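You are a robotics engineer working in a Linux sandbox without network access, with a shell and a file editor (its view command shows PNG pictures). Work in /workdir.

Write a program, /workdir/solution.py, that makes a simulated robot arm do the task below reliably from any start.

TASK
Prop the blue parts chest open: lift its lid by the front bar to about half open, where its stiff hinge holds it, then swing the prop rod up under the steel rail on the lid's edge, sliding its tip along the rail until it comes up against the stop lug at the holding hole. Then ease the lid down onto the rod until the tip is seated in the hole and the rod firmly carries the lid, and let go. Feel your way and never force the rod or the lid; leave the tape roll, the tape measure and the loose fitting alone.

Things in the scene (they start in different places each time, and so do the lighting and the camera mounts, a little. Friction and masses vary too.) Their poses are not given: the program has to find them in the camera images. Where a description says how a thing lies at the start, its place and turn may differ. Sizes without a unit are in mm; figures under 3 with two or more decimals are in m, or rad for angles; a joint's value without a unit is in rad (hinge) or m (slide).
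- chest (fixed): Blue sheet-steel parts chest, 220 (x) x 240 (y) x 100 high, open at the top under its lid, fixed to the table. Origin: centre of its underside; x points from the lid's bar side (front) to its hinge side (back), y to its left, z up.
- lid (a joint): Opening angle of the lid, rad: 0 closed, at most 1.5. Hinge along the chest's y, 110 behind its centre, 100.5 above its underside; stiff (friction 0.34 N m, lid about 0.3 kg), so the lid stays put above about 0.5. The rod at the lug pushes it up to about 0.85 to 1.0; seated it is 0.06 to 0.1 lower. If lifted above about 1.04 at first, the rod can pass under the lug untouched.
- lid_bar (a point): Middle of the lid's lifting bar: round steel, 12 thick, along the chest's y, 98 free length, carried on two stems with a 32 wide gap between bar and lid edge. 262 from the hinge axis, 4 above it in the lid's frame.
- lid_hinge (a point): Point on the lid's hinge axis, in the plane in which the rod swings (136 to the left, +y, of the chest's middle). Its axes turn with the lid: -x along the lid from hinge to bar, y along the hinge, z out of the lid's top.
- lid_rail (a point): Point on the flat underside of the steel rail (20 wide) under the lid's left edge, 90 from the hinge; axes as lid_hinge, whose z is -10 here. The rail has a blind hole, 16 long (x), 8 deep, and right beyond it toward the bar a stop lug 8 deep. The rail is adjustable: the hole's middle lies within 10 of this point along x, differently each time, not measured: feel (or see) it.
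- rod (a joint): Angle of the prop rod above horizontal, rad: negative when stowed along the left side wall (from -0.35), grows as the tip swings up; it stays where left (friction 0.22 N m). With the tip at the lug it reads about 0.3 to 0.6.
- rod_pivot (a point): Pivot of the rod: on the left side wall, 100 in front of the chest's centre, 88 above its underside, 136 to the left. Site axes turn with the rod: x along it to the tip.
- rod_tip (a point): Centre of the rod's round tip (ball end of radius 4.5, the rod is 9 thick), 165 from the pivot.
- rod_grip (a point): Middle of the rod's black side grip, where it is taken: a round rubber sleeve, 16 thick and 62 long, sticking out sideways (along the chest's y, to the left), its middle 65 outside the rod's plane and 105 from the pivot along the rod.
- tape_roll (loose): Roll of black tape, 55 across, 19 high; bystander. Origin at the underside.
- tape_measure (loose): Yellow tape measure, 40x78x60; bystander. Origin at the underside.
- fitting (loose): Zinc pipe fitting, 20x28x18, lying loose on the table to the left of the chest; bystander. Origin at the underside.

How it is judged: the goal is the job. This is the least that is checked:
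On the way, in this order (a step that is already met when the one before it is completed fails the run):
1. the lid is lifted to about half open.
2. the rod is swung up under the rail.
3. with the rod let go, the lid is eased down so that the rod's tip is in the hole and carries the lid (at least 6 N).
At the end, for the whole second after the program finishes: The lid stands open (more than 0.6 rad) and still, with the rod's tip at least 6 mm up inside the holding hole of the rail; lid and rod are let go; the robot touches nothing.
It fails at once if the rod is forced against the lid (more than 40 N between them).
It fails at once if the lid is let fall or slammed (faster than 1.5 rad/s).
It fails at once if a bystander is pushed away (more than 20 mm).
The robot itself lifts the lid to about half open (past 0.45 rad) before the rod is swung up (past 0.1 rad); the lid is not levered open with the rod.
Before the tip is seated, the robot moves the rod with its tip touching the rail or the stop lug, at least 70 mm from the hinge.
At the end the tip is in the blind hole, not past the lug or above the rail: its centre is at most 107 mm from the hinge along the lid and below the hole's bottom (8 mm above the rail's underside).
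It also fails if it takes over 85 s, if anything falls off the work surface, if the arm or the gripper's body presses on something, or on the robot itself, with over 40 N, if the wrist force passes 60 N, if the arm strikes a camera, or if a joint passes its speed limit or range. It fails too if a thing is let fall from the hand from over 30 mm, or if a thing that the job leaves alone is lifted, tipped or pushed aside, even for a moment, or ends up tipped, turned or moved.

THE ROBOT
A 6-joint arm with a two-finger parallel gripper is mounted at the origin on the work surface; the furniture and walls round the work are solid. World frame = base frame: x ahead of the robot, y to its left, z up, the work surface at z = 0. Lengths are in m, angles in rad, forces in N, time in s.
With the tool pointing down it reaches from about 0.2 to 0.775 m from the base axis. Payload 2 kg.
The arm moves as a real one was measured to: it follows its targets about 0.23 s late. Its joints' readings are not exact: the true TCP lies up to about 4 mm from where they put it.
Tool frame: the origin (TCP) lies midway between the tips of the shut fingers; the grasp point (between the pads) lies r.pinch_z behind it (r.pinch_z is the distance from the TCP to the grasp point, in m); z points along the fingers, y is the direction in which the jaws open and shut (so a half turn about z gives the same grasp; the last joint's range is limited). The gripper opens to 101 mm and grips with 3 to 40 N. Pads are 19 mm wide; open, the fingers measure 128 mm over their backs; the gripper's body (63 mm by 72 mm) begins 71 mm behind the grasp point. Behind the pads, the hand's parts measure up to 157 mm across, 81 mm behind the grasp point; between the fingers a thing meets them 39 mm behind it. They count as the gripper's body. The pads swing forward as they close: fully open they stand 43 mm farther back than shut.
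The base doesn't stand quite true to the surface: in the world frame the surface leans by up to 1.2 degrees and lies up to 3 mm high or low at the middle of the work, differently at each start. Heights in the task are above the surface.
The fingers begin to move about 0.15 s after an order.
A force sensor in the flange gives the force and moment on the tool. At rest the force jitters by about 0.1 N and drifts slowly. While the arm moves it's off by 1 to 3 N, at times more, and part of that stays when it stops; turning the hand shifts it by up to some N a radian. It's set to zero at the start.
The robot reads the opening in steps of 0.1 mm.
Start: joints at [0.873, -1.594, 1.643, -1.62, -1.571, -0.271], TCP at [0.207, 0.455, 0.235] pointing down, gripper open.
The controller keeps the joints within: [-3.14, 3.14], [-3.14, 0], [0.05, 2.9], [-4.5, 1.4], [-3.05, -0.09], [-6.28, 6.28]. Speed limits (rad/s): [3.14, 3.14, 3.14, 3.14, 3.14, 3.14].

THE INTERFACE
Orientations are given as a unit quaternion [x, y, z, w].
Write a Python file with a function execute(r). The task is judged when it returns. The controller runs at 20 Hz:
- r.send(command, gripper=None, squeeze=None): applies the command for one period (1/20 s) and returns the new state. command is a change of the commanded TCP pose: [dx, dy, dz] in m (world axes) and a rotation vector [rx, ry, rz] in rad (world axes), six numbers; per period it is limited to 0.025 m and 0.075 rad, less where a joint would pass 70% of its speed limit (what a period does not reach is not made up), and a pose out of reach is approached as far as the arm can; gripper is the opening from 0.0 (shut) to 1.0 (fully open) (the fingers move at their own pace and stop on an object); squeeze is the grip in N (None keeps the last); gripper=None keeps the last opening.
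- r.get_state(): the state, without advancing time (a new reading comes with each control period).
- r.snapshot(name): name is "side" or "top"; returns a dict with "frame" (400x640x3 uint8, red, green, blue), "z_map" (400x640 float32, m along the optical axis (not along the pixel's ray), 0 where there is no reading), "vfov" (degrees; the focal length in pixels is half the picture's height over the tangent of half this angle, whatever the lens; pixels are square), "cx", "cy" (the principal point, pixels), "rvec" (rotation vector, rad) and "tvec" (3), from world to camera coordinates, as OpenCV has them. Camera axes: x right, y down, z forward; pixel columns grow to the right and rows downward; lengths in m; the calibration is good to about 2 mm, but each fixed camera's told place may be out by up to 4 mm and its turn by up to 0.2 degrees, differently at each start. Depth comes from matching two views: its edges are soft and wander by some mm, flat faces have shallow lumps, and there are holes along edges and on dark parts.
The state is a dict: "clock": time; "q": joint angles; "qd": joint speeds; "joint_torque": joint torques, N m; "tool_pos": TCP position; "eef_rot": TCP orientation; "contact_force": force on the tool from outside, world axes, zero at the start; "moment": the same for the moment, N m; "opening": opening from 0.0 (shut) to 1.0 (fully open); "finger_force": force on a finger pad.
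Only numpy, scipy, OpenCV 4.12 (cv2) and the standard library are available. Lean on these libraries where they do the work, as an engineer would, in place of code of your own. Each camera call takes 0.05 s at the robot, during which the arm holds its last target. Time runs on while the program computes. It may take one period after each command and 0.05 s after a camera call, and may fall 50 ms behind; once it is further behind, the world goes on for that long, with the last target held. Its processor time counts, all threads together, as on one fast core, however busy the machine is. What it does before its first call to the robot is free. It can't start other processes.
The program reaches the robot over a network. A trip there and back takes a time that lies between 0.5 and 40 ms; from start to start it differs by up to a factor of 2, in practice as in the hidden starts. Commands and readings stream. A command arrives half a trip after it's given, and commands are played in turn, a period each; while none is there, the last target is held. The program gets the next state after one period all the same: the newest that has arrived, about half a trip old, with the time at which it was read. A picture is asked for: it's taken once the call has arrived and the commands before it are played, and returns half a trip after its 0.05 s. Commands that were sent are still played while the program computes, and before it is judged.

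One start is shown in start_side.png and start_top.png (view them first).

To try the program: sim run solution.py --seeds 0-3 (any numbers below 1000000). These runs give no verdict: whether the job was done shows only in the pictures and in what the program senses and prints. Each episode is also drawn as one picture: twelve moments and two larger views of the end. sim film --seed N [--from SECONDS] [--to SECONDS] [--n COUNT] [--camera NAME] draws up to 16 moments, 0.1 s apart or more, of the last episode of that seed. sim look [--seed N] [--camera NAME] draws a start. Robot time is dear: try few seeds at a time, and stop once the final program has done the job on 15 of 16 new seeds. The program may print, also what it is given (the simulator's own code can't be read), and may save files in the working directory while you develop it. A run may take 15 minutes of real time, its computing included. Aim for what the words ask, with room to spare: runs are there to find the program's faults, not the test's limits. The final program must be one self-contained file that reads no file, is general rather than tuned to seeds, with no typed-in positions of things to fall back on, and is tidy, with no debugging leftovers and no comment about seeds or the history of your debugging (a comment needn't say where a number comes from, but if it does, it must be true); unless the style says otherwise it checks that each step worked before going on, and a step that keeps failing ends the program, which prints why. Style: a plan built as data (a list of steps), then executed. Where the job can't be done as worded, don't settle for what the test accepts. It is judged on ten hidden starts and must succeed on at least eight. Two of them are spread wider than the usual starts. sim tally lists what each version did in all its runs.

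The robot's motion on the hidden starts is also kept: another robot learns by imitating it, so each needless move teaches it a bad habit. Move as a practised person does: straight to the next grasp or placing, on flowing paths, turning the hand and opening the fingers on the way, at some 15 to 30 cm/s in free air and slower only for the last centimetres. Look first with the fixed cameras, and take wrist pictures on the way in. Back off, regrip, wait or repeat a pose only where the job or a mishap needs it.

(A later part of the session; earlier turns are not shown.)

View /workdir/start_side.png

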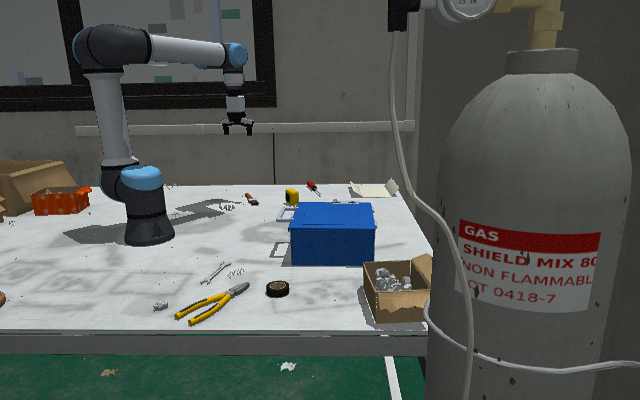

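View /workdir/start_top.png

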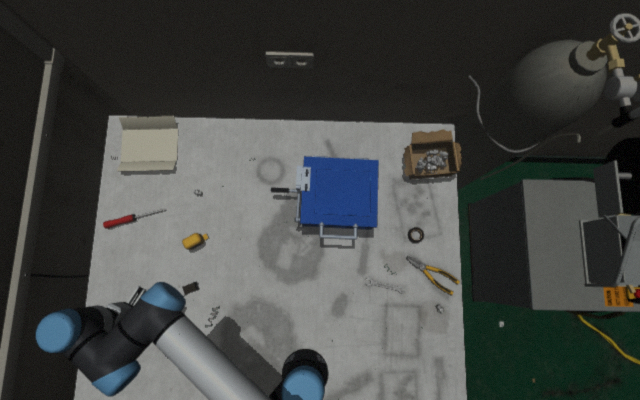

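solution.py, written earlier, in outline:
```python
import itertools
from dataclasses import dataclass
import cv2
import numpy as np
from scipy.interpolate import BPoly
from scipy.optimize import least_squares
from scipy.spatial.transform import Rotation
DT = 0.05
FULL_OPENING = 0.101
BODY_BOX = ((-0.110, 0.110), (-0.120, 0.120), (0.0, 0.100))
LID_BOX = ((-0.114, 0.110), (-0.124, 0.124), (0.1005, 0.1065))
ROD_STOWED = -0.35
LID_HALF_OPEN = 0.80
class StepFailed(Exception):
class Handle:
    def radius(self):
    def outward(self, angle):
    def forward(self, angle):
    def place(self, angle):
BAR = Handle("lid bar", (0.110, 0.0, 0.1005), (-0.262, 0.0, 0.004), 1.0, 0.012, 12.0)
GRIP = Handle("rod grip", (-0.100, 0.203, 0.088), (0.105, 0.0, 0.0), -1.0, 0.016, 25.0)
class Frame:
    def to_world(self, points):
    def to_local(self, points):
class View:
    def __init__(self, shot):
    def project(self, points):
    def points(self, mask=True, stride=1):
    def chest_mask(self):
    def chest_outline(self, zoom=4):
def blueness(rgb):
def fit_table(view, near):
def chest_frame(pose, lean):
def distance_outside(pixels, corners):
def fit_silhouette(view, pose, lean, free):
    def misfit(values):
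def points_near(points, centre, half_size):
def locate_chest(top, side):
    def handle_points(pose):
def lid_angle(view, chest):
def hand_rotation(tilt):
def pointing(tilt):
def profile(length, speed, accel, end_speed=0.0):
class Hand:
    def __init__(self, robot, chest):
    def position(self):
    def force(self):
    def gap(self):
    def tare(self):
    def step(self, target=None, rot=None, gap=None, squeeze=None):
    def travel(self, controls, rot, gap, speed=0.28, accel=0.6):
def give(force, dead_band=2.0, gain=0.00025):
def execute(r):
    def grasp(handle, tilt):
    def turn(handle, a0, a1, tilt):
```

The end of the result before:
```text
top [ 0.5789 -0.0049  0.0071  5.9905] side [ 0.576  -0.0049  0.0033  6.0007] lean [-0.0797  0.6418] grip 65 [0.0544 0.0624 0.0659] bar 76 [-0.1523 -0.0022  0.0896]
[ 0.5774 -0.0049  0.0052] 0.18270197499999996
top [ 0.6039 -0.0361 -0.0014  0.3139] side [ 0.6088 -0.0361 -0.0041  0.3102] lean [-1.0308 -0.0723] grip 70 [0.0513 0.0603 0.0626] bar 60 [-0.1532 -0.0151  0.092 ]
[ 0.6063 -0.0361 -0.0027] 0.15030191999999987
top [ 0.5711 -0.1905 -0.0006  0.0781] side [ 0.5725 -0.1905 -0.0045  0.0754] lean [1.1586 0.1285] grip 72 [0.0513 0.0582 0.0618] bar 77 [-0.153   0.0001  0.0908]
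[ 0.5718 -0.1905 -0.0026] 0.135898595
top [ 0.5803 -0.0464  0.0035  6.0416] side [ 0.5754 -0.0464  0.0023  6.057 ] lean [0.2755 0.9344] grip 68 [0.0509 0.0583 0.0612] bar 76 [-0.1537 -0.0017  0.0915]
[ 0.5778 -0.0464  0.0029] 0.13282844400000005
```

```bash
cd /workdir; cat > clear.py <<'E'
import numpy as np, itertools
from scipy.spatial.transform import Rotation as Ro
def boxpts(b,n=6): return np.array(list(itertools.product(*[np.linspace(lo,hi,max(2,int((hi-lo)/.004))) for lo,hi in b])))
def lidpts(th):
    P={'lid':boxpts(((-.224,0),(-.124,.124),(-.004,.006))),'rail':boxpts(((-.13,-.035),(.124,.146),(-.018,.008))),
       'stem':np.vstack([boxpts(((-.268,-.224),(s*.055-.006,s*.055+.006),(-.002,.010))) for s in(1,-1)]),'bar':boxpts(((-.266,-.258),(-.05,.05),(0,.008)))}
    return {k:Ro.from_rotvec([0,th,0]).apply(v)+[.11,0,.1005] for k,v in P.items()}
def sd(P,c,h): 
    q=abs(P-c)-h; return (np.linalg.norm(np.maximum(q,0),axis=1)+np.minimum(q.max(1),0)).min()
def clearance(pos,rot,gap,obs):
    out={}
    for k,P in obs.items():
        L=rot.inv().apply(P-pos)
        f=min(sd(L,[0,s*(gap/2+.007),-.012],[.0095,.007,.027]) for s in(1,-1))
        b=min(sd(L,[0,0,-.065],[.018,.06,.026]),sd(L,[0,0,-.13],[.036,.04,.06]),sd(L,[0,0,-.27],[.06,.06,.08]))
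        out[k]=(f,b)
    return out
E
cat > c1.py <<'E'
from clear import *
from solution import *
class H(Hand):
    def __init__(s,p,rot): s.target=np.array(p);s.rot=rot;s.L=[]
    def step(s,t,rot,gap): s.target,s.rot=t,rot;s.L.append((t,rot,gap))
def rep(h,th):
    o=lidpts(th);print('T',len(h.L)*DT,'max turn',max((a[1]*b[1].inv()).magnitude() for a,b in zip(h.L,h.L[1:])))
    for t,r,g in h.L[::3]:
        c=clearance(t,r,g,o);print((t*1000).round(),{k:(int(v[0]*1000),int(v[1]*1000)) for k,v in c.items()})
up=np.array([0,0,1.])
h=H([-.37,.46,.25],Ro.from_rotvec([0,0,-.43])*hand_rotation(0));goal=BAR.place(0)
h.travel([(h.target + goal) / 2 + 0.06 * up, goal - 0.16 * pointing(0.3), goal - 0.07 * pointing(0.3), goal], hand_rotation(0.3), 0.031);rep(h,0)
h=H(BAR.place(.8),hand_rotation(.6));goal=GRIP.place(-.35);out = h.target - 0.10 * pointing(0.6)
h.travel([out, out + (0, 0.1, 0), goal - 0.33 * pointing(-0.25) + (-0.1, 0.05, 0), goal - 0.15 * pointing(-0.25), goal], hand_rotation(-0.25), 0.040);rep(h,.8)
h=H(GRIP.place(.5),hand_rotation(.6));goal=BAR.place(.95);out = h.target - 0.12 * pointing(0.6)
h.travel([out, goal - 0.12 * pointing(0.6) + (0, 0.25, 0), goal - 0.13 * pointing(0.6) + (0, 0.02, 0), goal - 0.07 * pointing(0.6), goal], hand_rotation(0.6), 0.045);rep(h,.95)
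E
python3 c1.py
```

```text
T 2.5500000000000003 max turn 0.021915563609969137
[-370.  459.  250.] {'lid': (411, 403), 'rail': (456, 444), 'stem': (439, 431), 'bar': (450, 442)}
[-365.  449.  249.] {'lid': (401, 394), 'rail': (446, 435), 'stem': (429, 421), 'bar': (440, 432)}
[-355.  427.  248.] {'lid': (378, 372), 'rail': (424, 415), 'stem': (405, 399), 'bar': (416, 409)}
[-340.  393.  247.] {'lid': (344, 341), 'rail': (392, 385), 'stem': (369, 365), 'bar': (380, 376)}
[-323.  355.  246.] {'lid': (306, 308), 'rail': (358, 354), 'stem': (330, 330), 'bar': (341, 341)}
[-307.  316.  245.] {'lid': (271, 278), 'rail': (326, 326), 'stem': (292, 297), 'bar': (303, 307)}
[-292.  277.  243.] {'lid': (237, 251), 'rail': (296, 301), 'stem': (255, 267), 'bar': (265, 276)}
[-276.  239.  242.] {'lid': (207, 229), 'rail': (269, 281), 'stem': (219, 239), 'bar': (229, 248)}
[-261.  200.  239.] {'lid': (180, 211), 'rail': (246, 263), 'stem': (186, 214), 'bar': (195, 222)}
[-246.  161.  235.] {'lid': (159, 197), 'rail': (227, 248), 'stem': (155, 193), 'bar': (164, 200)}
[-231.  123.  230.] {'lid': (142, 187), 'rail': (210, 235), 'stem': (128, 176), 'bar': (135, 181)}
[-215.   85.  220.] {'lid': (127, 175), 'rail': (195, 222), 'stem': (106, 160), 'bar': (111, 163)}
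[-199.   50.  206.] {'lid': (107, 158), 'rail': (184, 209), 'stem': (88, 142), 'bar': (90, 144)}
[-182.   20.  182.] {'lid': (78, 131), 'rail': (174, 193), 'stem': (65, 115), 'bar': (64, 117)}
[-167.    4.  149.] {'lid': (42, 95), 'rail': (163, 172), 'stem': (45, 83), 'bar': (30, 81)}
[-158.    0.  122.] {'lid': (14, 66), 'rail': (155, 155), 'stem': (39, 58), 'bar': (10, 52)}
[-153.    0.  107.] {'lid': (7, 51), 'rail': (152, 147), 'stem': (39, 46), 'bar': (10, 36)}
T 2.35 max turn 0.0394985643541346
[-70.   0. 292.] {'lid': (25, 77), 'rail': (162, 199), 'stem': (41, 45), 'bar': (15, 35)}
[-76.   1. 301.] {'lid': (35, 87), 'rail': (169, 208), 'stem': (41, 53), 'bar': (15, 45)}
[-89.   7. 320.] {'lid': (58, 110), 'rail': (184, 226), 'stem': (38, 71), 'bar': (22, 69)}
[-101.   31.  344.] {'lid': (83, 136), 'rail': (193, 240), 'stem': (43, 92), 'bar': (44, 95)}
[-98.  71. 354.] {'lid': (90, 143), 'rail': (184, 236), 'stem': (49, 99), 'bar': (52, 102)}
[-84. 109. 350.] {'lid': (81, 133), 'rail': (167, 221), 'stem': (55, 96), 'bar': (64, 102)}
[-65. 143. 336.] {'lid': (63, 113), 'rail': (143, 196), 'stem': (75, 96), 'bar': (86, 106)}
[-45. 170. 313.] {'lid': (50, 90), 'rail': (111, 163), 'stem': (99, 102), 'bar': (110, 113)}
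[-26. 190. 282.] {'lid': (56, 72), 'rail': (79, 127), 'stem': (119, 104), 'bar': (130, 115)}
[-10. 201. 245.] {'lid': (67, 62), 'rail': (54, 91), 'stem': (130, 107), 'bar': (143, 118)}
[  1. 206. 206.] {'lid': (72, 49), 'rail': (50, 59), 'stem': (137, 110), 'bar': (156, 125)}
[  7. 207. 165.] {'lid': (73, 47), 'rail': (51, 41), 'stem': (148, 113), 'bar': (173, 130)}
[  8. 206. 124.] {'lid': (72, 45), 'rail': (50, 23), 'stem': (165, 105), 'bar': (194, 117)}
[  5. 204.  87.] {'lid': (76, 43), 'rail': (50, 21), 'stem': (186, 91), 'bar': (216, 110)}
[  1. 203.  63.] {'lid': (85, 28), 'rail': (59, 21), 'stem': (202, 87), 'bar': (232, 110)}
[ -1. 203.  53.] {'lid': (90, 22), 'rail': (64, 21), 'stem': (209, 87), 'bar': (239, 110)}
T 2.15 max turn 0.0
[ -8. 203. 139.] {'lid': (76, 50), 'rail': (51, 39), 'stem': (161, 85), 'bar': (190, 96)}
[-14. 203. 148.] {'lid': (76, 50), 'rail': (51, 43), 'stem': (156, 88), 'bar': (183, 99)}
[-26. 204. 169.] {'lid': (76, 50), 'rail': (51, 58), 'stem': (146, 99), 'bar': (171, 110)}
[-42. 205. 201.] {'lid': (75, 51), 'rail': (56, 88), 'stem': (137, 109), 'bar': (156, 121)}
[-57. 203. 239.] {'lid': (71, 65), 'rail': (80, 124), 'stem': (133, 107), 'bar': (145, 118)}
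[-71. 197. 278.] {'lid': (63, 83), 'rail': (111, 160), 'stem': (126, 111), 'bar': (137, 122)}
[-82. 182. 314.] {'lid': (66, 107), 'rail': (142, 194), 'stem': (111, 117), 'bar': (122, 127)}
[-90. 158. 347.] {'lid': (80, 131), 'rail': (170, 224), 'stem': (93, 117), 'bar': (104, 126)}
[-94. 125. 370.] {'lid': (98, 152), 'rail': (192, 246), 'stem': (77, 118), 'bar': (86, 124)}
[-93.  86. 383.] {'lid': (109, 162), 'rail': (204, 257), 'stem': (66, 118), 'bar': (72, 121)}
[-86.  46. 380.] {'lid': (104, 156), 'rail': (208, 257), 'stem': (60, 112), 'bar': (62, 114)}
[-71.  14. 362.] {'lid': (80, 132), 'rail': (200, 244), 'stem': (45, 90), 'bar': (40, 90)}
[-54.   2. 337.] {'lid': (51, 102), 'rail': (182, 222), 'stem': (41, 65), 'bar': (19, 60)}
[-43.   0. 321.] {'lid': (33, 83), 'rail': (168, 206), 'stem': (42, 50), 'bar': (18, 41)}
[-39.   0. 316.] {'lid': (27, 76), 'rail': (164, 201), 'stem': (42, 45), 'bar': (18, 34)}
```

```bash
cd /workdir; cat > plot.py <<'E'
import pickle,sys,numpy as np,cv2
from scipy.spatial.transform import Rotation as Ro
np.set_printoptions(precision=1,suppress=True,linewidth=200,floatmode='fixed')
def load(key):
    s0,log,marks,shots=pickle.load(open(f'data/r{key}.pkl','rb'))
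    import solution as S
    ch=S.locate_chest(S.View(shots[0][2]),S.View(shots[1][2]))
    ch=ch[0] if isinstance(ch,tuple) else ch
    p=np.array(s0['tool_pos']);R=Ro.from_quat(s0['eef_rot']);D=[]
    for c,g,st in log:
        p=p+c[:3];R=Ro.from_rotvec(c[3:])*R;Rm=Ro.from_quat(st['eef_rot'])
        D.append(np.r_[st['clock'],ch.to_local(p-R.apply([0,0,.015]))*1e3,ch.to_local(st['tool_pos']-Rm.apply([0,0,.015]))*1e3,ch.rot.inv().apply(st['contact_force']),st['opening']*101,st['finger_force'],-1 if g is None else g*101])
    return np.array(D),marks,log,shots,ch
if __name__=='__main__':
    D,marks,log,shots,ch=load(sys.argv[1]);a,b,n=map(float,sys.argv[2:5]);M={m[0]:m[1] for m in marks}
    for i,d in enumerate(D):
        if i in M and a<=d[0]<=b: print('--',M[i])
        if a<=d[0]<=b and i%int(n)==0: print('%.2f'%d[0],d[1:4],d[4:7]-d[1:4],d[7:10],d[10:])
E
cat solution.py wrap.py > dev.py; sim run dev.py --seeds 0
```

```text
seed 0: ran (26.48 s, 0.05 s of it while the program computed)
  peaks (forces smoothed over 0.04 s; joint_speed as a share of its limit): {'wrist_N': 35.25, 'joint_speed': 0.31}
  printed:
    top [ 0.5789 -0.0048  0.0071  5.9906] side [ 0.576  -0.0048  0.0034  6.    ] lean [-0.0906  0.6816] grip 65 [0.0543 0.0623 0.0658] bar 76 [-0.1523 -0.0022  0.0895]
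    lid bar 0.011119017857142857 [-3.1959 -0.5983  7.0417] [0.0004 0.     0.0005]
    lid 0.8064889743261265 0.769712273369562
    rod grip 0.014962628968253969 [3.332  0.1559 0.6779] [ 0.0004 -0.0001  0.0002]
    lug 0.42761904761904795 20.6467353047558
    lid (0.9197026969961257, 0.894683207223074)
    lid bar 0.011256289682539682 [-3.6305 -0.583   1.9162] [-0.0001  0.      0.0001]
    seat 0.8294033668908078 -5.856509779905647
    lid 0.8572863967673581 0.8312761278646037
    key 487
seed 0 drawn, picture: /workdir/pics/film_5_0.png
1 run
```

View /workdir/pics/film_5_0.png

```bash
cd /workdir; python3 plot.py 487 2.5 8 1;  python3 plot.py 487 9.8 17 1
```

```bash
cd /workdir; python3 plot.py 487 17 27 1
```

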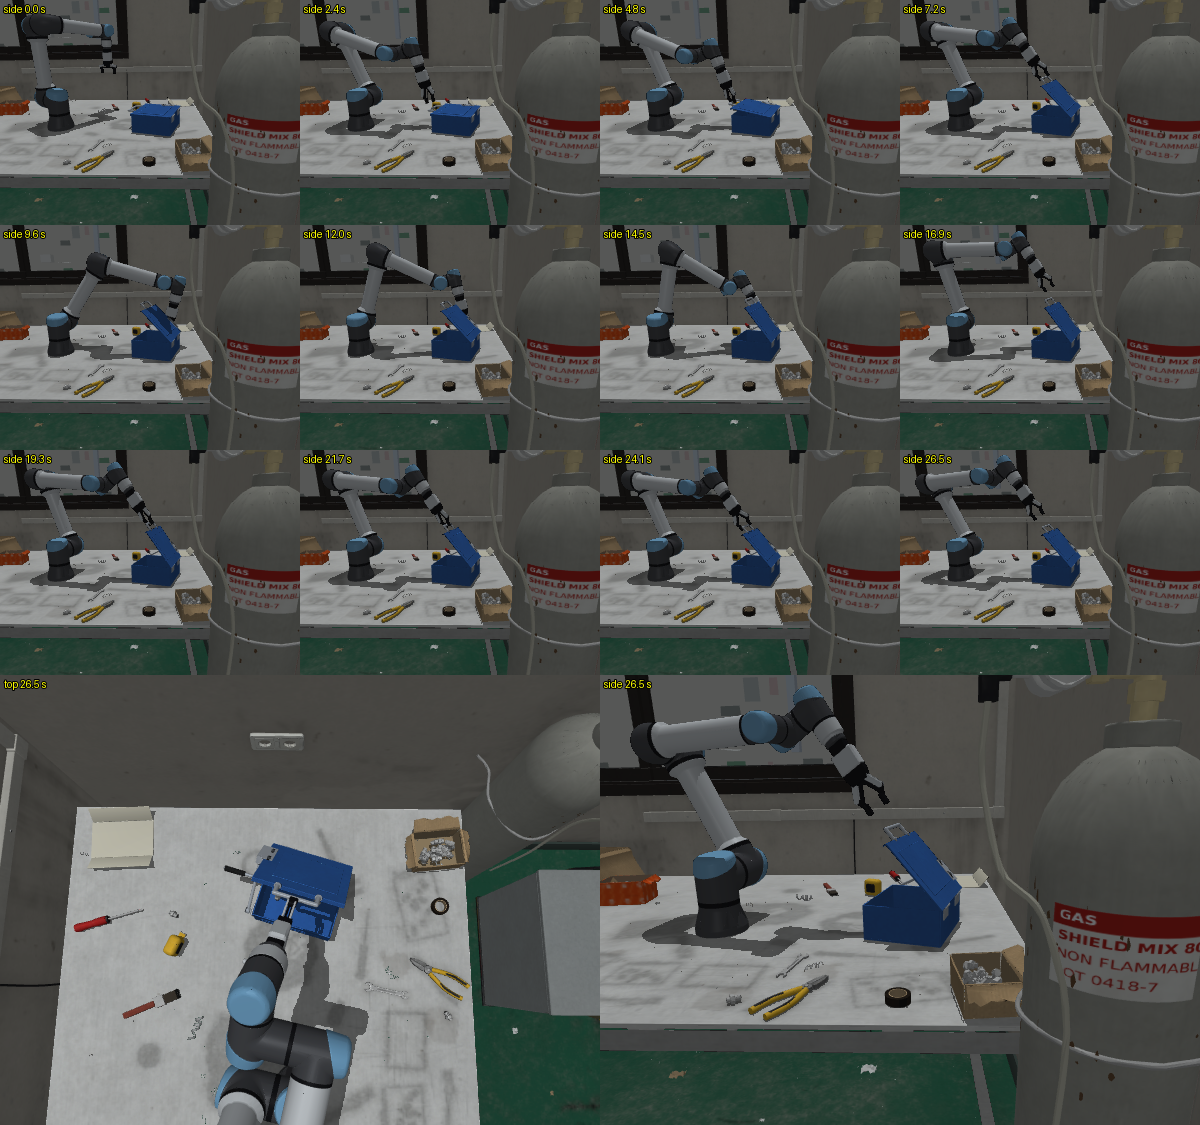

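```text
top [ 0.6 -0.0  0.0  6.0] side [ 0.6 -0.0  0.0  6.0] lean [-0.1  0.7] grip 65 [0.1 0.1 0.1] bar 76 [-0.2 -0.0  0.1]
2.52 [-152.3    0.0  105.5] [-8.6  2.9 24.3] [-1.0 -0.8 -0.9] [31.0  0.0 31.0]
2.57 [-152.0   -0.0  104.5] [-6.4  1.9 18.7] [-0.2 -0.4 -0.1] [31.0  0.0 31.0]
-- grasp
2.62 [-152.0   -0.0  104.5] [-4.5  1.3 13.3] [-0.5 -0.2 -0.9] [31.0  0.0 -1.0]
2.67 [-152.0   -0.0  104.5] [-3.1  0.8  9.2] [-0.6 -0.0 -0.9] [31.0  0.0 -1.0]
2.72 [-152.0   -0.0  104.5] [-2.1  0.5  6.2] [-0.7  1.1 -1.5] [31.0  0.0 -1.0]
2.77 [-152.0   -0.0  104.5] [-1.4  0.3  4.2] [-0.2  1.1 -1.0] [31.0  0.0 -1.0]
2.82 [-152.0   -0.0  104.5] [-0.9  0.2  2.7] [-0.4 -0.0 -0.5] [31.0  0.0  0.0]
2.87 [-152.0   -0.0  104.5] [-0.6  0.1  1.8] [-0.8 -0.5 -0.0] [31.0  0.0  0.0]
2.92 [-152.0   -0.0  104.5] [-0.4  0.1  1.2] [-0.3  0.2 -0.3] [31.0  0.0  0.0]
2.97 [-152.0   -0.0  104.5] [-0.3  0.1  0.8] [-0.6  0.2  0.3] [27.0  0.0  0.0]
3.02 [-152.0   -0.0  104.5] [-0.2  0.0  0.5] [-0.6 -0.5  0.2] [20.7  0.0  0.0]
3.07 [-152.0   -0.0  104.5] [-0.1  0.0  0.3] [-0.5  0.2 -0.2] [14.3  0.0  0.0]
3.12 [-152.0   -0.0  104.5] [0.3 0.0 0.6] [-0.4 -0.1  3.2] [11.1 12.2  0.0]
3.17 [-152.0   -0.0  104.5] [0.3 0.0 0.6] [-1.8 -0.1  4.6] [11.1 12.4  0.0]
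3.22 [-152.0   -0.0  104.5] [0.3 0.0 0.6] [-1.9 -0.2  5.7] [11.1 12.5  0.0]
3.27 [-152.0   -0.0  104.5] [0.3 0.0 0.5] [-2.4 -0.0  6.1] [11.1 12.6  0.0]
3.32 [-152.0   -0.0  104.5] [0.4 0.0 0.5] [-2.7 -0.4  6.2] [11.1 12.6  0.0]
3.37 [-152.0   -0.0  104.5] [0.3 0.0 0.5] [-2.9 -0.6  6.7] [11.1 12.6  0.0]
3.42 [-152.0   -0.0  104.5] [0.4 0.0 0.5] [-2.8 -0.2  6.5] [11.1 12.6  0.0]
3.47 [-152.0   -0.0  104.5] [0.4 0.0 0.5] [-3.3 -0.2  6.5] [11.1 12.6  0.0]
3.52 [-152.0   -0.0  104.5] [0.4 0.0 0.5] [-3.3 -0.4  6.6] [11.1 12.6  0.0]
3.57 [-152.0   -0.0  104.5] [0.4 0.0 0.5] [-3.2 -0.4  6.9] [11.1 12.7  0.0]
3.62 [-152.0   -0.0  104.5] [0.4 0.0 0.5] [-3.3 -0.2  6.9] [11.1 12.7  0.0]
3.67 [-152.0   -0.0  104.5] [0.4 0.0 0.5] [-3.1 -0.3  6.7] [11.1 12.7  0.0]
3.72 [-152.0   -0.0  104.5] [0.4 0.0 0.5] [-3.4 -0.1  6.7] [11.1 12.7  0.0]
3.77 [-152.0   -0.0  104.5] [0.4 0.0 0.5] [-3.3 -0.3  6.8] [11.1 12.7  0.0]
3.82 [-152.0   -0.0  104.5] [0.4 0.0 0.5] [-3.1 -0.1  6.9] [11.1 12.7  0.0]
3.87 [-152.0   -0.0  104.5] [0.4 0.0 0.5] [-3.2 -0.5  6.7] [11.1 12.7  0.0]
3.92 [-152.0   -0.0  104.5] [0.4 0.0 0.5] [-3.3 -0.3  6.6] [11.1 12.7  0.0]
3.97 [-152.0   -0.0  104.5] [0.4 0.0 0.5] [-3.2 -0.4  6.7] [11.1 12.7  0.0]
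4.02 [-152.0   -0.0  104.5] [0.4 0.0 0.5] [-3.5 -0.4  6.7] [11.1 12.7  0.0]
-- lift
4.07 [-152.0   -0.0  104.9] [0.4 0.0 0.1] [-3.3 -0.2  7.2] [11.1 12.7 -1.0]
4.12 [-152.0   -0.0  106.0] [ 0.4  0.0 -1.0] [-2.6 -0.5  6.2] [11.1 12.6 -1.0]
4.17 [-152.0   -0.0  107.9] [ 0.3  0.0 -2.8] [-0.7 -0.4  3.0] [11.1 12.2 -1.0]
4.22 [-151.9   -0.0  110.5] [ 0.1  0.0 -5.2] [ 4.4  0.4 -3.0] [11.1 11.5 -1.0]
4.27 [-151.7   -0.0  113.8] [-0.1 -0.0 -8.0] [ 4.5  0.1 -3.2] [11.1 11.5 -1.0]
4.32 [-151.4   -0.0  117.9] [ -0.4   0.0 -11.0] [ 4.1  0.8 -3.8] [11.1 11.5 -1.0]
4.37 [-151.0   -0.0  122.8] [ -0.7   0.0 -14.1] [ 3.0  0.6 -4.5] [11.1 11.5 -1.0]
4.42 [-150.5   -0.0  128.4] [ -1.2   0.0 -17.4] [ 2.1  0.9 -4.1] [11.1 11.5 -1.0]
4.47 [-149.7   -0.0  134.3] [ -1.8   0.0 -20.4] [ 1.5  1.2 -4.9] [11.1 11.5 -1.0]
4.52 [-148.9   -0.0  140.2] [ -2.5   0.0 -22.7] [ 0.1  0.5 -4.6] [11.1 11.5 -1.0]
4.57 [-147.9   -0.0  146.2] [ -3.2   0.0 -24.4] [-1.4  0.8 -4.5] [11.1 11.6 -1.0]
4.62 [-146.8   -0.0  152.0] [ -3.9   0.0 -25.7] [-4.3 -0.4 -3.7] [11.1 11.6 -1.0]
4.67 [-145.6   -0.0  157.9] [ -4.7   0.0 -26.5] [-6.4 -1.2 -4.0] [11.1 11.7 -1.0]
4.72 [-144.2   -0.0  163.8] [ -5.4   0.0 -27.1] [-9.8 -0.8 -2.5] [11.1 11.9 -1.0]
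4.77 [-142.8   -0.0  169.6] [ -6.1   0.1 -27.6] [-13.2  -2.1  -1.9] [11.1 12.1 -1.0]
4.82 [-141.3   -0.0  175.4] [ -6.8   0.1 -27.9] [-15.4  -0.9  -1.8] [11.1 12.3 -1.0]
4.87 [-139.6   -0.0  181.1] [ -7.4   0.1 -28.1] [-18.2  -1.4  -0.1] [11.1 12.5 -1.0]
4.92 [-137.9   -0.0  186.9] [ -8.1   0.1 -28.2] [-21.3  -0.9   1.1] [11.1 12.8 -1.0]
4.97 [-136.1   -0.0  192.6] [ -8.7   0.1 -28.3] [-24.5  -1.4   2.4] [11.1 13.1 -1.0]
5.02 [-134.2   -0.0  198.3] [ -9.3   0.1 -28.3] [-27.1  -2.2   2.9] [11.1 13.5 -1.0]
5.07 [-132.2   -0.0  203.9] [ -9.8   0.1 -28.3] [-30.3  -2.7   3.1] [11.1 13.9 -1.0]
5.12 [-130.1   -0.0  209.5] [-10.4   0.1 -28.2] [-34.5  -2.4   5.4] [11.1 14.3 -1.0]
5.17 [-127.9   -0.0  215.1] [-10.8   0.2 -28.1] [-36.0  -4.6   6.2] [11.1 14.7 -1.0]
5.22 [-125.6   -0.1  220.7] [-11.2   0.2 -27.8] [-29.3  -2.4   7.0] [11.1 13.8 -1.0]
5.27 [-123.1   -0.1  226.1] [-11.4   0.2 -27.3] [-25.9  -2.6   6.4] [11.1 13.4 -1.0]
5.32 [-120.5   -0.1  231.5] [-11.7   0.2 -26.7] [-21.8  -1.3   3.9] [11.1 13.0 -1.0]
5.37 [-117.6   -0.1  236.8] [-12.0   0.2 -26.1] [-14.7  -0.7   2.6] [11.1 12.3 -1.0]
5.42 [-114.6   -0.1  242.0] [-12.5   0.2 -25.6] [-13.1   0.4   0.1] [11.1 12.1 -1.0]
5.47 [-111.5   -0.1  247.0] [-13.2   0.2 -25.1] [-12.8  -0.2   1.7] [11.1 12.1 -1.0]
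5.52 [-108.2   -0.1  252.1] [-13.7   0.2 -24.7] [-10.9  -1.0   2.3] [11.1 11.9 -1.0]
5.57 [-104.8   -0.1  257.0] [-14.3   0.2 -24.2] [-9.1 -0.5  1.1] [11.1 11.7 -1.0]
5.62 [-101.2   -0.1  261.8] [-15.0   0.2 -23.9] [-9.4  1.0  0.8] [11.1 11.7 -1.0]
5.67 [-97.6  -0.1 266.6] [-15.5   0.2 -23.4] [-6.1  1.0  0.5] [11.1 11.5 -1.0]
5.72 [-93.8  -0.1 271.2] [-16.1   0.2 -23.0] [-6.8 -0.5  1.1] [11.1 11.6 -1.0]
5.77 [-89.9  -0.1 275.8] [-16.7   0.2 -22.5] [-5.7  0.2 -0.4] [11.1 11.5 -1.0]
5.82 [-86.2  -0.1 280.0] [-17.0   0.2 -21.8] [-5.4  0.1  0.0] [11.1 11.5 -1.0]
5.87 [-82.9  -0.1 283.5] [-16.7   0.2 -20.5] [-5.6 -0.4  0.1] [11.1 11.5 -1.0]
5.92 [-80.0  -0.1 286.5] [-15.9   0.2 -18.8] [-5.0  0.3  0.4] [11.1 11.5 -1.0]
5.97 [-77.7  -0.1 288.9] [-14.7   0.2 -16.9] [-4.0  0.8  0.9] [11.1 11.4 -1.0]
6.02 [-75.8  -0.1 290.7] [-13.2   0.2 -14.7] [-4.3  1.1 -0.7] [11.1 11.3 -1.0]
6.07 [-74.5  -0.1 292.0] [-11.4   0.2 -12.4] [-5.8  1.4  0.7] [11.1 11.5 -1.0]
6.12 [-73.7  -0.1 292.8] [ -9.3   0.1 -10.0] [-4.6  0.9 -1.0] [11.1 11.4 -1.0]
6.17 [-73.4  -0.1 293.1] [-7.2  0.1 -7.7] [-4.6  0.3 -0.4] [11.1 11.3 -1.0]
6.22 [-73.4  -0.1 293.1] [-5.2  0.1 -5.5] [-4.5 -0.7  0.3] [11.1 11.4 -1.0]
6.27 [-73.4  -0.1 293.1] [-3.7  0.1 -3.9] [-4.9 -0.1 -0.5] [11.1 11.3 -1.0]
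6.32 [-73.4  -0.1 293.1] [-2.6  0.1 -2.7] [-5.1  0.3  0.1] [11.1 11.4 -1.0]
6.37 [-73.4  -0.1 293.1] [-1.8  0.1 -1.9] [-4.7  0.6 -0.4] [11.1 11.4 -1.0]
6.42 [-73.5  -0.1 293.1] [-1.2  0.1 -1.3] [-4.9  0.9 -0.7] [11.1 11.3 -1.0]
-- release
6.47 [-73.5  -0.1 293.1] [-0.9  0.1 -1.0] [-4.8  0.6 -0.2] [11.1 11.3 40.0]
6.52 [-73.5  -0.1 293.1] [-0.7  0.1 -0.7] [-4.7  0.4 -0.5] [11.1 11.3 40.0]
6.57 [-73.5  -0.1 293.1] [-0.5  0.1 -0.6] [-4.5  0.3 -0.8] [11.1 11.3 40.0]
6.62 [-73.5  -0.1 293.1] [-0.3  0.1 -0.3] [-0.8  0.3 -0.7] [15.1  0.0 40.0]
6.67 [-73.5  -0.1 293.1] [-0.1  0.0 -0.1] [-0.5 -0.1 -0.8] [21.4  0.0 40.0]
6.72 [-73.5  -0.1 293.1] [-0.1  0.0 -0.1] [-0.8 -0.1 -0.6] [27.9  0.0 40.0]
6.77 [-73.5  -0.1 293.1] [-0.1  0.0 -0.1] [-0.7 -0.0 -0.7] [34.2  0.0 40.0]
6.82 [-73.5  -0.1 293.1] [-0.0  0.0 -0.0] [-0.6  0.2 -0.9] [39.5  0.0 40.0]
6.87 [-73.5  -0.1 293.1] [-0.0 -0.0 -0.0] [-0.7  0.1 -0.9] [39.9  0.0 40.0]
6.92 [-73.5  -0.1 293.1] [-0.0  0.0 -0.0] [-0.8 -0.0 -0.9] [39.9  0.0 40.0]
6.97 [-73.5  -0.1 293.1] [-0.0 -0.0 -0.0] [-0.9 -0.1 -0.9] [39.9  0.0 40.0]
7.02 [-73.5  -0.1 293.1] [-0.0 -0.0 -0.0] [-0.8  0.2 -0.9] [39.9  0.0 40.0]
-- travel
7.18 [-74.0  -0.1 293.9] [ 0.6 -0.0 -0.8] [-1.0  0.2 -0.8] [39.9  0.0 40.0]
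7.23 [-75.1  -0.0 295.6] [ 1.6 -0.0 -2.4] [-0.6  0.3 -0.9] [39.9  0.0 40.0]
7.28 [-77.2   0.1 298.6] [ 3.5 -0.2 -5.3] [-0.3  0.3 -1.0] [39.9  0.0 40.0]
7.33 [-80.0   0.5 302.8] [ 6.0 -0.5 -8.9] [-0.2 -0.1 -1.4] [39.9  0.0 40.0]
7.38 [-83.7   1.4 308.2] [  8.9  -1.5 -13.3] [-0.0 -0.1 -1.0] [39.9  0.0 40.0]
7.43 [-88.0   3.3 314.7] [ 11.9  -3.2 -17.9] [-0.2  0.2 -1.3] [39.9  0.0 40.0]
7.48 [-92.8   6.6 322.2] [ 14.8  -6.1 -22.6] [ 0.1  0.4 -1.5] [39.9  0.0 40.0]
7.53 [-97.7  12.0 330.4] [ 17.1 -10.9 -27.0] [ 0.2  0.4 -1.5] [39.9  0.0 40.0]
7.58 [-101.8   20.4  338.6] [ 18.2 -17.8 -30.3] [ 1.0 -0.2 -2.0] [39.9  0.0 40.0]
7.63 [-104.4   31.7  345.7] [ 17.2 -26.7 -31.7] [-0.7 -0.9 -1.7] [39.9  0.0 40.0]
7.68 [-104.8   44.5  350.9] [ 14.0 -35.5 -30.4] [-1.9 -1.6 -0.8] [39.9  0.0 40.0]
7.73 [-103.4   57.9  354.0] [  9.2 -43.1 -26.8] [-1.7  0.1 -0.5] [39.9  0.0 40.0]
7.78 [-100.6   71.3  355.5] [  3.7 -48.9 -21.6] [-0.6  0.3 -1.1] [39.9  0.0 40.0]
7.83 [-96.7  84.6 355.4] [ -2.0 -53.0 -15.6] [-1.1  0.1 -0.2] [39.9  0.0 40.0]
7.88 [-91.9  97.5 354.1] [ -7.4 -55.5  -9.3] [-1.3  0.4  1.3] [39.9  0.0 40.0]
7.93 [-86.4 109.9 351.5] [-12.2 -56.7  -3.0] [-2.3  1.9  1.2] [39.9  0.0 40.0]
7.98 [-80.3 121.7 347.8] [-16.5 -56.7   3.2] [-2.8 -1.6 -0.1] [39.9  0.0 40.0]
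top [ 0.6 -0.0  0.0  6.0] side [ 0.6 -0.0  0.0  6.0] lean [-0.1  0.7] grip 65 [0.1 0.1 0.1] bar 76 [-0.2 -0.0  0.1]
9.83 [ -1.4 203.0  52.0] [0.2 0.0 1.2] [-0.8 -0.2  0.9] [39.9  0.0  0.0]
9.88 [ -1.4 203.0  52.0] [0.2 0.0 0.8] [-0.7 -0.4  0.4] [36.0  0.0  0.0]
9.93 [ -1.4 203.0  52.0] [0.1 0.0 0.5] [-1.1 -0.1  0.5] [29.7  0.0  0.0]
9.98 [ -1.4 203.0  52.0] [0.1 0.0 0.3] [-1.0 -0.1  0.6] [23.3  0.0  0.0]
10.03 [ -1.4 203.0  52.0] [0.2 0.0 0.2] [11.4  2.9 -2.6] [17.2  6.1  0.0]
10.08 [ -1.2 203.0  52.0] [1.0 0.0 0.4] [ 8.0  2.0 -1.2] [15.0 22.9  0.0]
10.13 [ -1.2 203.0  51.9] [0.9 0.0 0.4] [ 8.1  1.5 -0.9] [15.0 23.0  0.0]
10.18 [ -1.1 203.0  51.9] [0.9 0.0 0.4] [ 7.6  1.5 -0.6] [15.0 23.0  0.0]
10.23 [ -1.0 203.0  51.9] [ 0.8 -0.0  0.4] [7.1 1.4 0.0] [15.0 23.0  0.0]
10.28 [ -0.9 203.0  51.9] [ 0.7 -0.0  0.4] [6.9 1.5 0.1] [15.0 23.0  0.0]
10.33 [ -0.9 203.0  51.9] [ 0.7 -0.0  0.4] [6.4 1.2 0.2] [15.0 23.0  0.0]
10.38 [ -0.8 203.0  51.8] [ 0.7 -0.0  0.4] [5.8 0.9 0.6] [15.0 23.0  0.0]
10.43 [ -0.7 203.0  51.8] [ 0.6 -0.1  0.3] [5.7 0.6 0.6] [15.0 23.0  0.0]
10.48 [ -0.7 203.0  51.8] [ 0.6 -0.1  0.3] [5.4 0.7 0.9] [15.0 23.1  0.0]
10.53 [ -0.6 203.0  51.8] [ 0.5 -0.1  0.3] [4.8 0.7 0.9] [15.0 23.1  0.0]
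10.58 [ -0.6 203.0  51.8] [ 0.5 -0.1  0.3] [4.4 0.4 1.0] [15.0 23.1  0.0]
10.63 [ -0.6 203.0  51.8] [ 0.5 -0.1  0.3] [4.1 0.3 1.5] [15.0 23.1  0.0]
10.68 [ -0.5 203.0  51.8] [ 0.5 -0.1  0.3] [3.8 0.5 1.4] [15.0 23.1  0.0]
10.73 [ -0.5 203.0  51.8] [ 0.4 -0.1  0.3] [3.3 0.2 1.0] [15.0 23.1  0.0]
10.78 [ -0.5 203.0  51.8] [ 0.4 -0.1  0.3] [ 3.0 -0.1  1.6] [15.0 23.1  0.0]
10.83 [ -0.5 203.0  51.8] [ 0.4 -0.1  0.3] [2.7 0.0 1.6] [15.0 23.1  0.0]
10.88 [ -0.4 203.0  51.8] [ 0.4 -0.1  0.2] [2.5 0.2 2.0] [15.0 23.1  0.0]
10.93 [ -0.4 203.0  51.8] [ 0.4 -0.1  0.2] [ 2.6 -0.0  1.6] [15.0 23.1  0.0]
-- swing
10.98 [ -0.3 203.0  52.1] [ 0.3 -0.1 -0.1] [2.4 0.2 1.7] [15.0 23.1 -1.0]
11.03 [  0.0 203.0  53.0] [-0.1 -0.1 -1.1] [ 2.0 -0.1  1.7] [15.0 23.1 -1.0]
11.08 [  0.6 203.0  54.7] [-0.6 -0.0 -2.6] [ 1.9 -0.1  0.1] [15.0 22.9 -1.0]
11.13 [  1.3 203.0  56.9] [-1.4 -0.1 -4.9] [ 1.7  0.4 -2.6] [15.0 22.7 -1.0]
11.18 [  2.2 203.0  59.9] [-2.1 -0.1 -7.4] [ 0.6  1.0 -3.1] [15.0 22.7 -1.0]
11.23 [  3.1 203.0  63.5] [ -2.7  -0.1 -10.1] [-0.1  1.5 -2.4] [15.0 22.7 -1.0]
11.28 [  4.0 203.0  67.2] [ -3.0  -0.1 -12.4] [-0.7  0.5 -2.4] [15.0 22.7 -1.0]
11.33 [  4.6 203.0  71.0] [ -3.1  -0.0 -14.2] [-1.5  0.2 -2.5] [15.0 22.7 -1.0]
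11.38 [  5.2 203.0  74.8] [ -2.9  -0.0 -15.5] [-1.3 -0.2 -2.2] [15.0 22.7 -1.0]
11.43 [  5.6 203.0  78.6] [ -2.6  -0.0 -16.5] [-1.1 -0.3 -3.5] [15.0 22.7 -1.0]
11.48 [  5.8 203.0  82.4] [ -2.2   0.0 -17.2] [-2.1  0.1 -3.3] [15.0 22.8 -1.0]
11.53 [  6.0 203.0  86.2] [ -1.7   0.1 -17.7] [-2.4 -1.0 -2.1] [15.0 22.8 -1.0]
11.58 [  6.0 203.0  90.1] [ -1.2   0.1 -18.0] [-3.2 -0.2 -2.2] [15.0 22.8 -1.0]
11.63 [  5.8 203.0  93.9] [ -0.6   0.1 -18.3] [-3.0 -1.5 -0.0] [15.0 22.8 -1.0]
11.68 [  5.5 203.0  97.7] [  0.0   0.1 -18.5] [-2.9 -1.8 -0.3] [15.0 22.8 -1.0]
11.73 [  5.1 203.0 101.5] [  0.6   0.1 -18.6] [-1.9 -1.5 -1.3] [15.0 22.8 -1.0]
11.78 [  4.6 203.0 104.8] [  1.2   0.2 -18.2] [-2.9 -1.7 -1.5] [15.0 22.9 -1.0]
11.83 [  4.1 203.0 107.4] [  1.6   0.2 -17.2] [-4.5 -1.9 -2.1] [15.0 22.9 -1.0]
11.88 [  3.7 203.0 109.4] [  1.8   0.2 -15.5] [-4.1 -2.3 -2.7] [15.0 22.9 -1.0]
11.93 [  3.4 203.0 110.6] [  1.8   0.2 -13.3] [-1.8 -1.4 -1.8] [15.0 22.9 -1.0]
-- feel
11.98 [  3.2 203.0 111.6] [  1.6   0.2 -11.1] [-2.7 -0.9 -2.1] [15.0 22.9 -1.0]
12.03 [  2.9 203.0 112.6] [ 1.4  0.3 -9.4] [-3.0 -1.4 -3.1] [15.0 22.9 -1.0]
12.08 [  2.7 203.0 113.6] [ 1.2  0.2 -8.0] [ 1.2  1.2 -8.6] [15.0 22.3 -1.0]
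12.13 [  2.4 203.0 114.5] [ 1.1  0.2 -7.6] [  9.6   4.5 -17.1] [14.8 23.5 -1.0]
12.18 [  2.2 203.0 115.5] [ 1.0  0.2 -7.1] [  8.6   4.8 -15.0] [14.8 23.6 -1.0]
12.23 [  2.0 203.1 116.5] [ 1.0  0.1 -6.7] [  7.8   5.0 -14.2] [14.8 23.6 -1.0]
12.28 [  1.7 203.1 117.4] [ 0.9  0.1 -6.4] [  7.1   4.9 -14.1] [14.8 23.7 -1.0]
12.33 [  1.4 203.2 118.4] [ 0.9  0.0 -6.2] [  6.8   5.2 -12.5] [14.8 23.8 -1.0]
12.38 [  1.2 203.2 119.4] [ 0.9  0.0 -6.0] [  5.7   4.8 -12.7] [14.8 23.9 -1.0]
12.43 [  0.8 203.2 120.3] [ 0.9 -0.0 -5.9] [  5.2   4.4 -12.1] [14.8 23.9 -1.0]
12.48 [  0.5 203.3 121.3] [ 1.0 -0.0 -5.8] [  5.1   4.5 -11.6] [14.8 24.0 -1.0]
12.53 [  0.2 203.3 122.2] [ 1.0 -0.1 -5.8] [  4.8   4.8 -11.4] [14.8 24.0 -1.0]
12.58 [ -0.1 203.3 123.2] [ 1.0 -0.1 -5.7] [  4.7   3.8 -11.5] [14.8 24.1 -1.0]
12.63 [ -0.5 203.4 124.1] [ 1.1 -0.1 -5.7] [  3.9   3.4 -10.6] [14.8 24.1 -1.0]
12.68 [ -0.8 203.4 125.0] [ 1.1 -0.1 -5.7] [  3.9   2.4 -11.0] [14.8 24.2 -1.0]
12.73 [ -1.0 203.4 125.4] [ 0.9 -0.1 -5.0] [-1.5  0.8 -3.5] [14.8 25.2 -1.0]
12.78 [ -1.1 203.4 125.8] [ 0.7 -0.1 -4.3] [-2.8  0.6 -4.8] [14.8 25.0 -1.0]
12.83 [ -1.3 203.4 126.1] [ 0.5 -0.0 -3.7] [-3.1 -0.1 -3.7] [14.8 25.1 -1.0]
12.88 [ -1.4 203.4 126.5] [ 0.4 -0.0 -3.3] [-3.0 -0.0 -4.2] [14.8 25.1 -1.0]
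12.93 [ -1.6 203.4 126.9] [ 0.4 -0.0 -3.1] [-2.6 -0.3 -4.6] [14.8 25.1 -1.0]
12.98 [ -1.8 203.4 127.2] [ 0.3 -0.0 -2.9] [-2.4 -0.5 -4.1] [14.8 25.1 -1.0]
13.03 [ -2.0 203.4 127.6] [ 0.3 -0.0 -2.8] [-2.3 -0.2 -4.2] [14.8 25.1 -1.0]
13.08 [ -2.1 203.4 128.0] [ 0.3 -0.0 -2.7] [-1.9  0.2 -4.0] [14.8 25.1 -1.0]
13.13 [ -2.3 203.4 128.3] [ 0.3 -0.0 -2.6] [-2.6 -0.0 -3.9] [14.8 25.1 -1.0]
13.18 [ -2.5 203.4 128.7] [ 0.3 -0.0 -2.6] [-2.6  0.3 -4.2] [14.8 25.1 -1.0]
13.23 [ -2.6 203.4 129.0] [ 0.3 -0.0 -2.5] [-2.3  0.1 -4.5] [14.8 25.1 -1.0]
13.28 [ -2.8 203.4 129.4] [ 0.3 -0.0 -2.5] [-2.4 -0.4 -4.6] [14.8 25.1 -1.0]
13.33 [ -3.0 203.4 129.8] [ 0.3 -0.0 -2.4] [-2.4 -0.1 -4.2] [14.8 25.1 -1.0]
13.38 [ -3.2 203.4 130.1] [ 0.4  0.0 -2.4] [-0.4  0.6 -5.8] [14.8 24.9 -1.0]
13.43 [ -3.3 203.4 130.5] [ 0.4  0.0 -2.5] [ 3.1  2.0 -8.5] [14.8 24.3 -1.0]
13.48 [ -3.5 203.4 130.8] [ 0.5 -0.0 -2.6] [  7.4   3.5 -12.3] [14.8 23.8 -1.0]
13.53 [ -3.7 203.4 131.2] [ 0.5 -0.1 -2.8] [ 12.1   5.2 -16.0] [14.8 23.3 -1.0]
-- lug
13.58 [ -3.6 203.5 131.2] [ 0.4 -0.1 -2.6] [ 15.5   5.7 -18.1] [14.8 23.7 -1.0]
13.63 [ -3.6 203.5 131.3] [ 0.2 -0.2 -2.5] [ 19.9   6.7 -21.5] [14.7 24.2 -1.0]
13.68 [ -3.5 203.6 131.3] [ 0.1 -0.3 -2.3] [ 19.9   6.6 -21.2] [14.7 24.6 -1.0]
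13.73 [ -3.4 203.6 131.3] [-0.1 -0.4 -2.2] [ 23.0   7.4 -23.4] [14.7 24.5 -1.0]
13.78 [ -3.3 203.7 131.4] [-0.2 -0.5 -2.2] [ 22.1   7.2 -21.8] [14.7 25.1 -1.0]
13.83 [ -3.2 203.8 131.4] [-0.3 -0.5 -2.2] [ 21.2   6.0 -23.1] [14.7 24.7 -1.0]
13.88 [ -3.1 203.8 131.5] [-0.4 -0.6 -2.2] [ 21.5   6.0 -23.7] [14.7 24.7 -1.0]
13.93 [ -3.0 203.9 131.5] [-0.5 -0.6 -2.2] [ 20.6   5.9 -23.0] [14.7 24.7 -1.0]
13.98 [ -2.9 203.9 131.4] [-0.6 -0.7 -2.1] [ 19.6   5.1 -22.8] [14.7 24.8 -1.0]
14.03 [ -2.7 204.0 131.3] [-0.7 -0.7 -2.0] [ 18.0   4.7 -22.4] [14.7 24.9 -1.0]
14.08 [ -2.6 204.0 131.2] [-0.8 -0.7 -1.9] [ 16.4   3.8 -21.5] [14.7 25.1 -1.0]
14.13 [ -2.5 204.0 131.1] [-0.9 -0.8 -1.9] [ 14.7   3.0 -21.0] [14.7 25.2 -1.0]
14.18 [ -2.4 204.0 131.0] [-0.9 -0.8 -1.8] [ 12.7   2.0 -19.6] [14.7 25.4 -1.0]
14.23 [ -2.3 204.0 130.8] [-0.9 -0.7 -1.7] [ 10.5   1.0 -18.4] [14.7 25.7 -1.0]
14.28 [ -2.2 204.0 130.7] [-1.0 -0.7 -1.7] [  8.3   0.3 -17.3] [14.7 25.9 -1.0]
14.33 [ -2.2 204.0 130.6] [-1.0 -0.7 -1.6] [  6.4  -0.4 -15.8] [14.7 26.2 -1.0]
14.38 [ -2.1 204.0 130.4] [-1.0 -0.7 -1.5] [  4.6  -1.3 -14.8] [14.7 26.4 -1.0]
14.43 [ -2.1 204.0 130.3] [-1.0 -0.7 -1.4] [  3.0  -2.0 -14.0] [14.7 26.6 -1.0]
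14.48 [ -2.0 204.0 130.2] [-1.0 -0.7 -1.4] [  1.1  -2.3 -12.2] [14.7 26.8 -1.0]
14.53 [ -2.0 204.0 130.0] [-1.0 -0.7 -1.3] [ -0.1  -2.7 -10.7] [14.7 27.1 -1.0]
14.58 [ -1.9 204.0 129.9] [-1.0 -0.7 -1.2] [ -1.8  -3.1 -10.3] [14.7 27.3 -1.0]
14.63 [ -1.9 204.0 129.7] [-1.0 -0.6 -1.1] [-3.1 -4.2 -9.0] [14.7 27.5 -1.0]
14.68 [ -1.9 204.0 129.6] [-1.0 -0.6 -1.0] [-4.6 -4.0 -8.0] [14.7 27.6 -1.0]
14.73 [ -1.9 204.0 129.4] [-1.0 -0.6 -1.0] [-5.4 -4.5 -6.9] [14.7 27.8 -1.0]
-- release
14.78 [ -1.9 204.0 129.4] [-0.9 -0.6 -1.0] [-6.4 -4.7 -6.0] [14.7 28.0 40.0]
14.83 [ -1.9 204.0 129.4] [-0.9 -0.6 -1.1] [-7.3 -5.1 -5.6] [14.7 28.1 40.0]
14.88 [ -1.9 204.0 129.4] [-0.9 -0.6 -1.2] [-7.6 -5.3 -5.2] [14.7 28.1 40.0]
14.93 [ -1.9 204.0 129.4] [-0.5 -0.3 -0.8] [-0.4 -0.4 -0.5] [18.8  0.0 40.0]
14.98 [ -1.9 204.0 129.4] [-0.1 -0.0 -0.1] [-0.9  0.1 -0.6] [25.0  0.0 40.0]
15.03 [ -1.9 204.0 129.4] [-0.0 -0.0  0.0] [-0.6 -0.2 -0.5] [31.4  0.0 40.0]
15.08 [ -1.9 204.0 129.4] [0.0 0.0 0.1] [-1.0  0.2 -0.5] [37.7  0.0 40.0]
15.13 [ -1.9 204.0 129.4] [0.0 0.0 0.0] [-0.7  0.1 -0.6] [39.9  0.0 40.0]
15.18 [ -1.9 204.0 129.4] [-0.0  0.0  0.0] [-0.9  0.1 -0.6] [39.9  0.0 40.0]
15.23 [ -1.9 204.0 129.4] [-0.0 -0.0  0.0] [-0.4 -0.5 -0.7] [39.9  0.0 40.0]
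15.28 [ -1.9 204.0 129.4] [-0.0 -0.0  0.0] [-0.5  0.1 -0.6] [39.9  0.0 40.0]
15.33 [ -1.9 204.0 129.4] [ 0.0 -0.0  0.0] [-0.6  0.1 -0.7] [39.9  0.0 40.0]
-- travel
15.51 [ -2.4 204.0 130.2] [ 0.5 -0.0 -0.8] [-0.7 -0.3 -0.8] [39.9  0.0 45.0]
15.56 [ -3.6 204.0 131.9] [ 1.6 -0.0 -2.4] [-0.6 -0.5 -0.6] [39.9  0.0 45.0]
15.61 [ -5.6 204.0 134.9] [ 3.4 -0.0 -5.4] [-0.4 -0.2 -0.9] [39.9  0.0 45.0]
15.66 [ -8.3 204.1 139.3] [ 5.8 -0.2 -9.2] [ 0.5 -0.1 -1.4] [43.9  0.0 45.0]
15.71 [-11.8 204.3 145.0] [  8.5  -0.4 -13.7] [ 0.5  0.4 -0.3] [45.0  0.0 45.0]
15.76 [-15.8 204.6 152.0] [ 11.3  -0.6 -18.8] [ 1.0  0.4 -1.3] [45.0  0.0 45.0]
15.81 [-20.4 204.9 160.4] [ 14.0  -0.9 -24.3] [-0.1 -0.2 -0.9] [45.0  0.0 45.0]
15.86 [-25.5 205.3 170.2] [ 16.7  -1.2 -30.1] [ 0.3  0.5 -1.9] [45.0  0.0 45.0]
15.91 [-31.0 205.7 181.5] [ 19.2  -1.3 -36.2] [ 0.5  1.1 -2.3] [45.0  0.0 45.0]
15.96 [-36.7 205.8 194.0] [ 21.4  -1.2 -42.2] [ 0.2  0.5 -2.1] [45.0  0.0 45.0]
16.01 [-42.2 205.7 206.7] [ 22.9  -0.7 -47.2] [-0.9 -0.1 -0.0] [45.0  0.0 45.0]
16.06 [-47.5 205.2 219.5] [ 23.7   0.2 -51.0] [ 1.4 -0.3 -1.0] [45.0  0.0 45.0]
16.11 [-52.6 204.2 232.4] [ 24.0   1.5 -53.7] [ 0.2  0.0 -0.2] [45.0  0.0 45.0]
16.16 [-57.4 202.6 245.3] [ 24.0   3.2 -55.5] [-0.1 -0.1 -0.9] [45.0  0.0 45.0]
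16.21 [-62.0 200.3 258.2] [ 23.6   5.3 -56.8] [ 0.6 -1.2 -1.9] [45.0  0.0 45.0]
16.26 [-66.5 197.4 271.1] [ 23.1   7.7 -57.5] [ 0.5 -0.4 -1.8] [45.0  0.0 45.0]
16.31 [-70.7 193.6 283.7] [ 22.4  10.5 -57.9] [ 0.2 -1.1 -0.6] [45.0  0.0 45.0]
16.36 [-74.6 189.0 296.2] [ 21.6  13.7 -57.8] [ 1.3 -0.9 -1.4] [45.0  0.0 45.0]
16.41 [-78.3 183.3 308.3] [ 20.6  17.2 -57.3] [-1.3 -1.3  0.3] [45.0  0.0 45.0]
16.46 [-81.7 176.7 320.0] [ 19.6  21.0 -56.4] [-1.2 -0.9  0.3] [45.0  0.0 45.0]
16.51 [-84.7 169.0 331.2] [ 18.4  25.1 -55.0] [-0.3  1.5  0.2] [45.0  0.0 45.0]
16.56 [-87.4 160.2 341.6] [ 17.1  29.4 -53.1] [-1.2 -0.6 -1.2] [45.0  0.0 45.0]
16.61 [-89.6 150.4 351.2] [ 15.6  33.9 -50.5] [-0.2  0.2 -0.9] [45.0  0.0 45.0]
16.66 [-91.4 139.6 359.7] [ 13.9  38.4 -47.4] [-1.0  0.6  0.2] [45.0  0.0 45.0]
16.71 [-92.7 128.0 367.1] [ 12.1  42.7 -43.7] [-1.3  1.8 -0.4] [45.0  0.0 45.0]
16.76 [-93.4 115.5 373.2] [ 10.0  46.8 -39.3] [-1.3  1.3 -0.1] [45.0  0.0 45.0]
16.81 [-93.4 102.5 378.0] [  7.8  50.6 -34.4] [-0.2  1.3  0.9] [45.0  0.0 45.0]
16.86 [-92.9  89.0 381.2] [  5.4  53.8 -28.9] [ 0.8 -0.1  0.2] [45.0  0.0 45.0]
16.91 [-91.6  75.3 382.8] [  2.7  56.5 -22.8] [ 0.5  0.6 -0.7] [45.0  0.0 45.0]
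16.96 [-89.5  61.6 382.7] [ -0.3  58.4 -16.3] [-0.7 -0.6 -0.2] [45.0  0.0 45.0]
```

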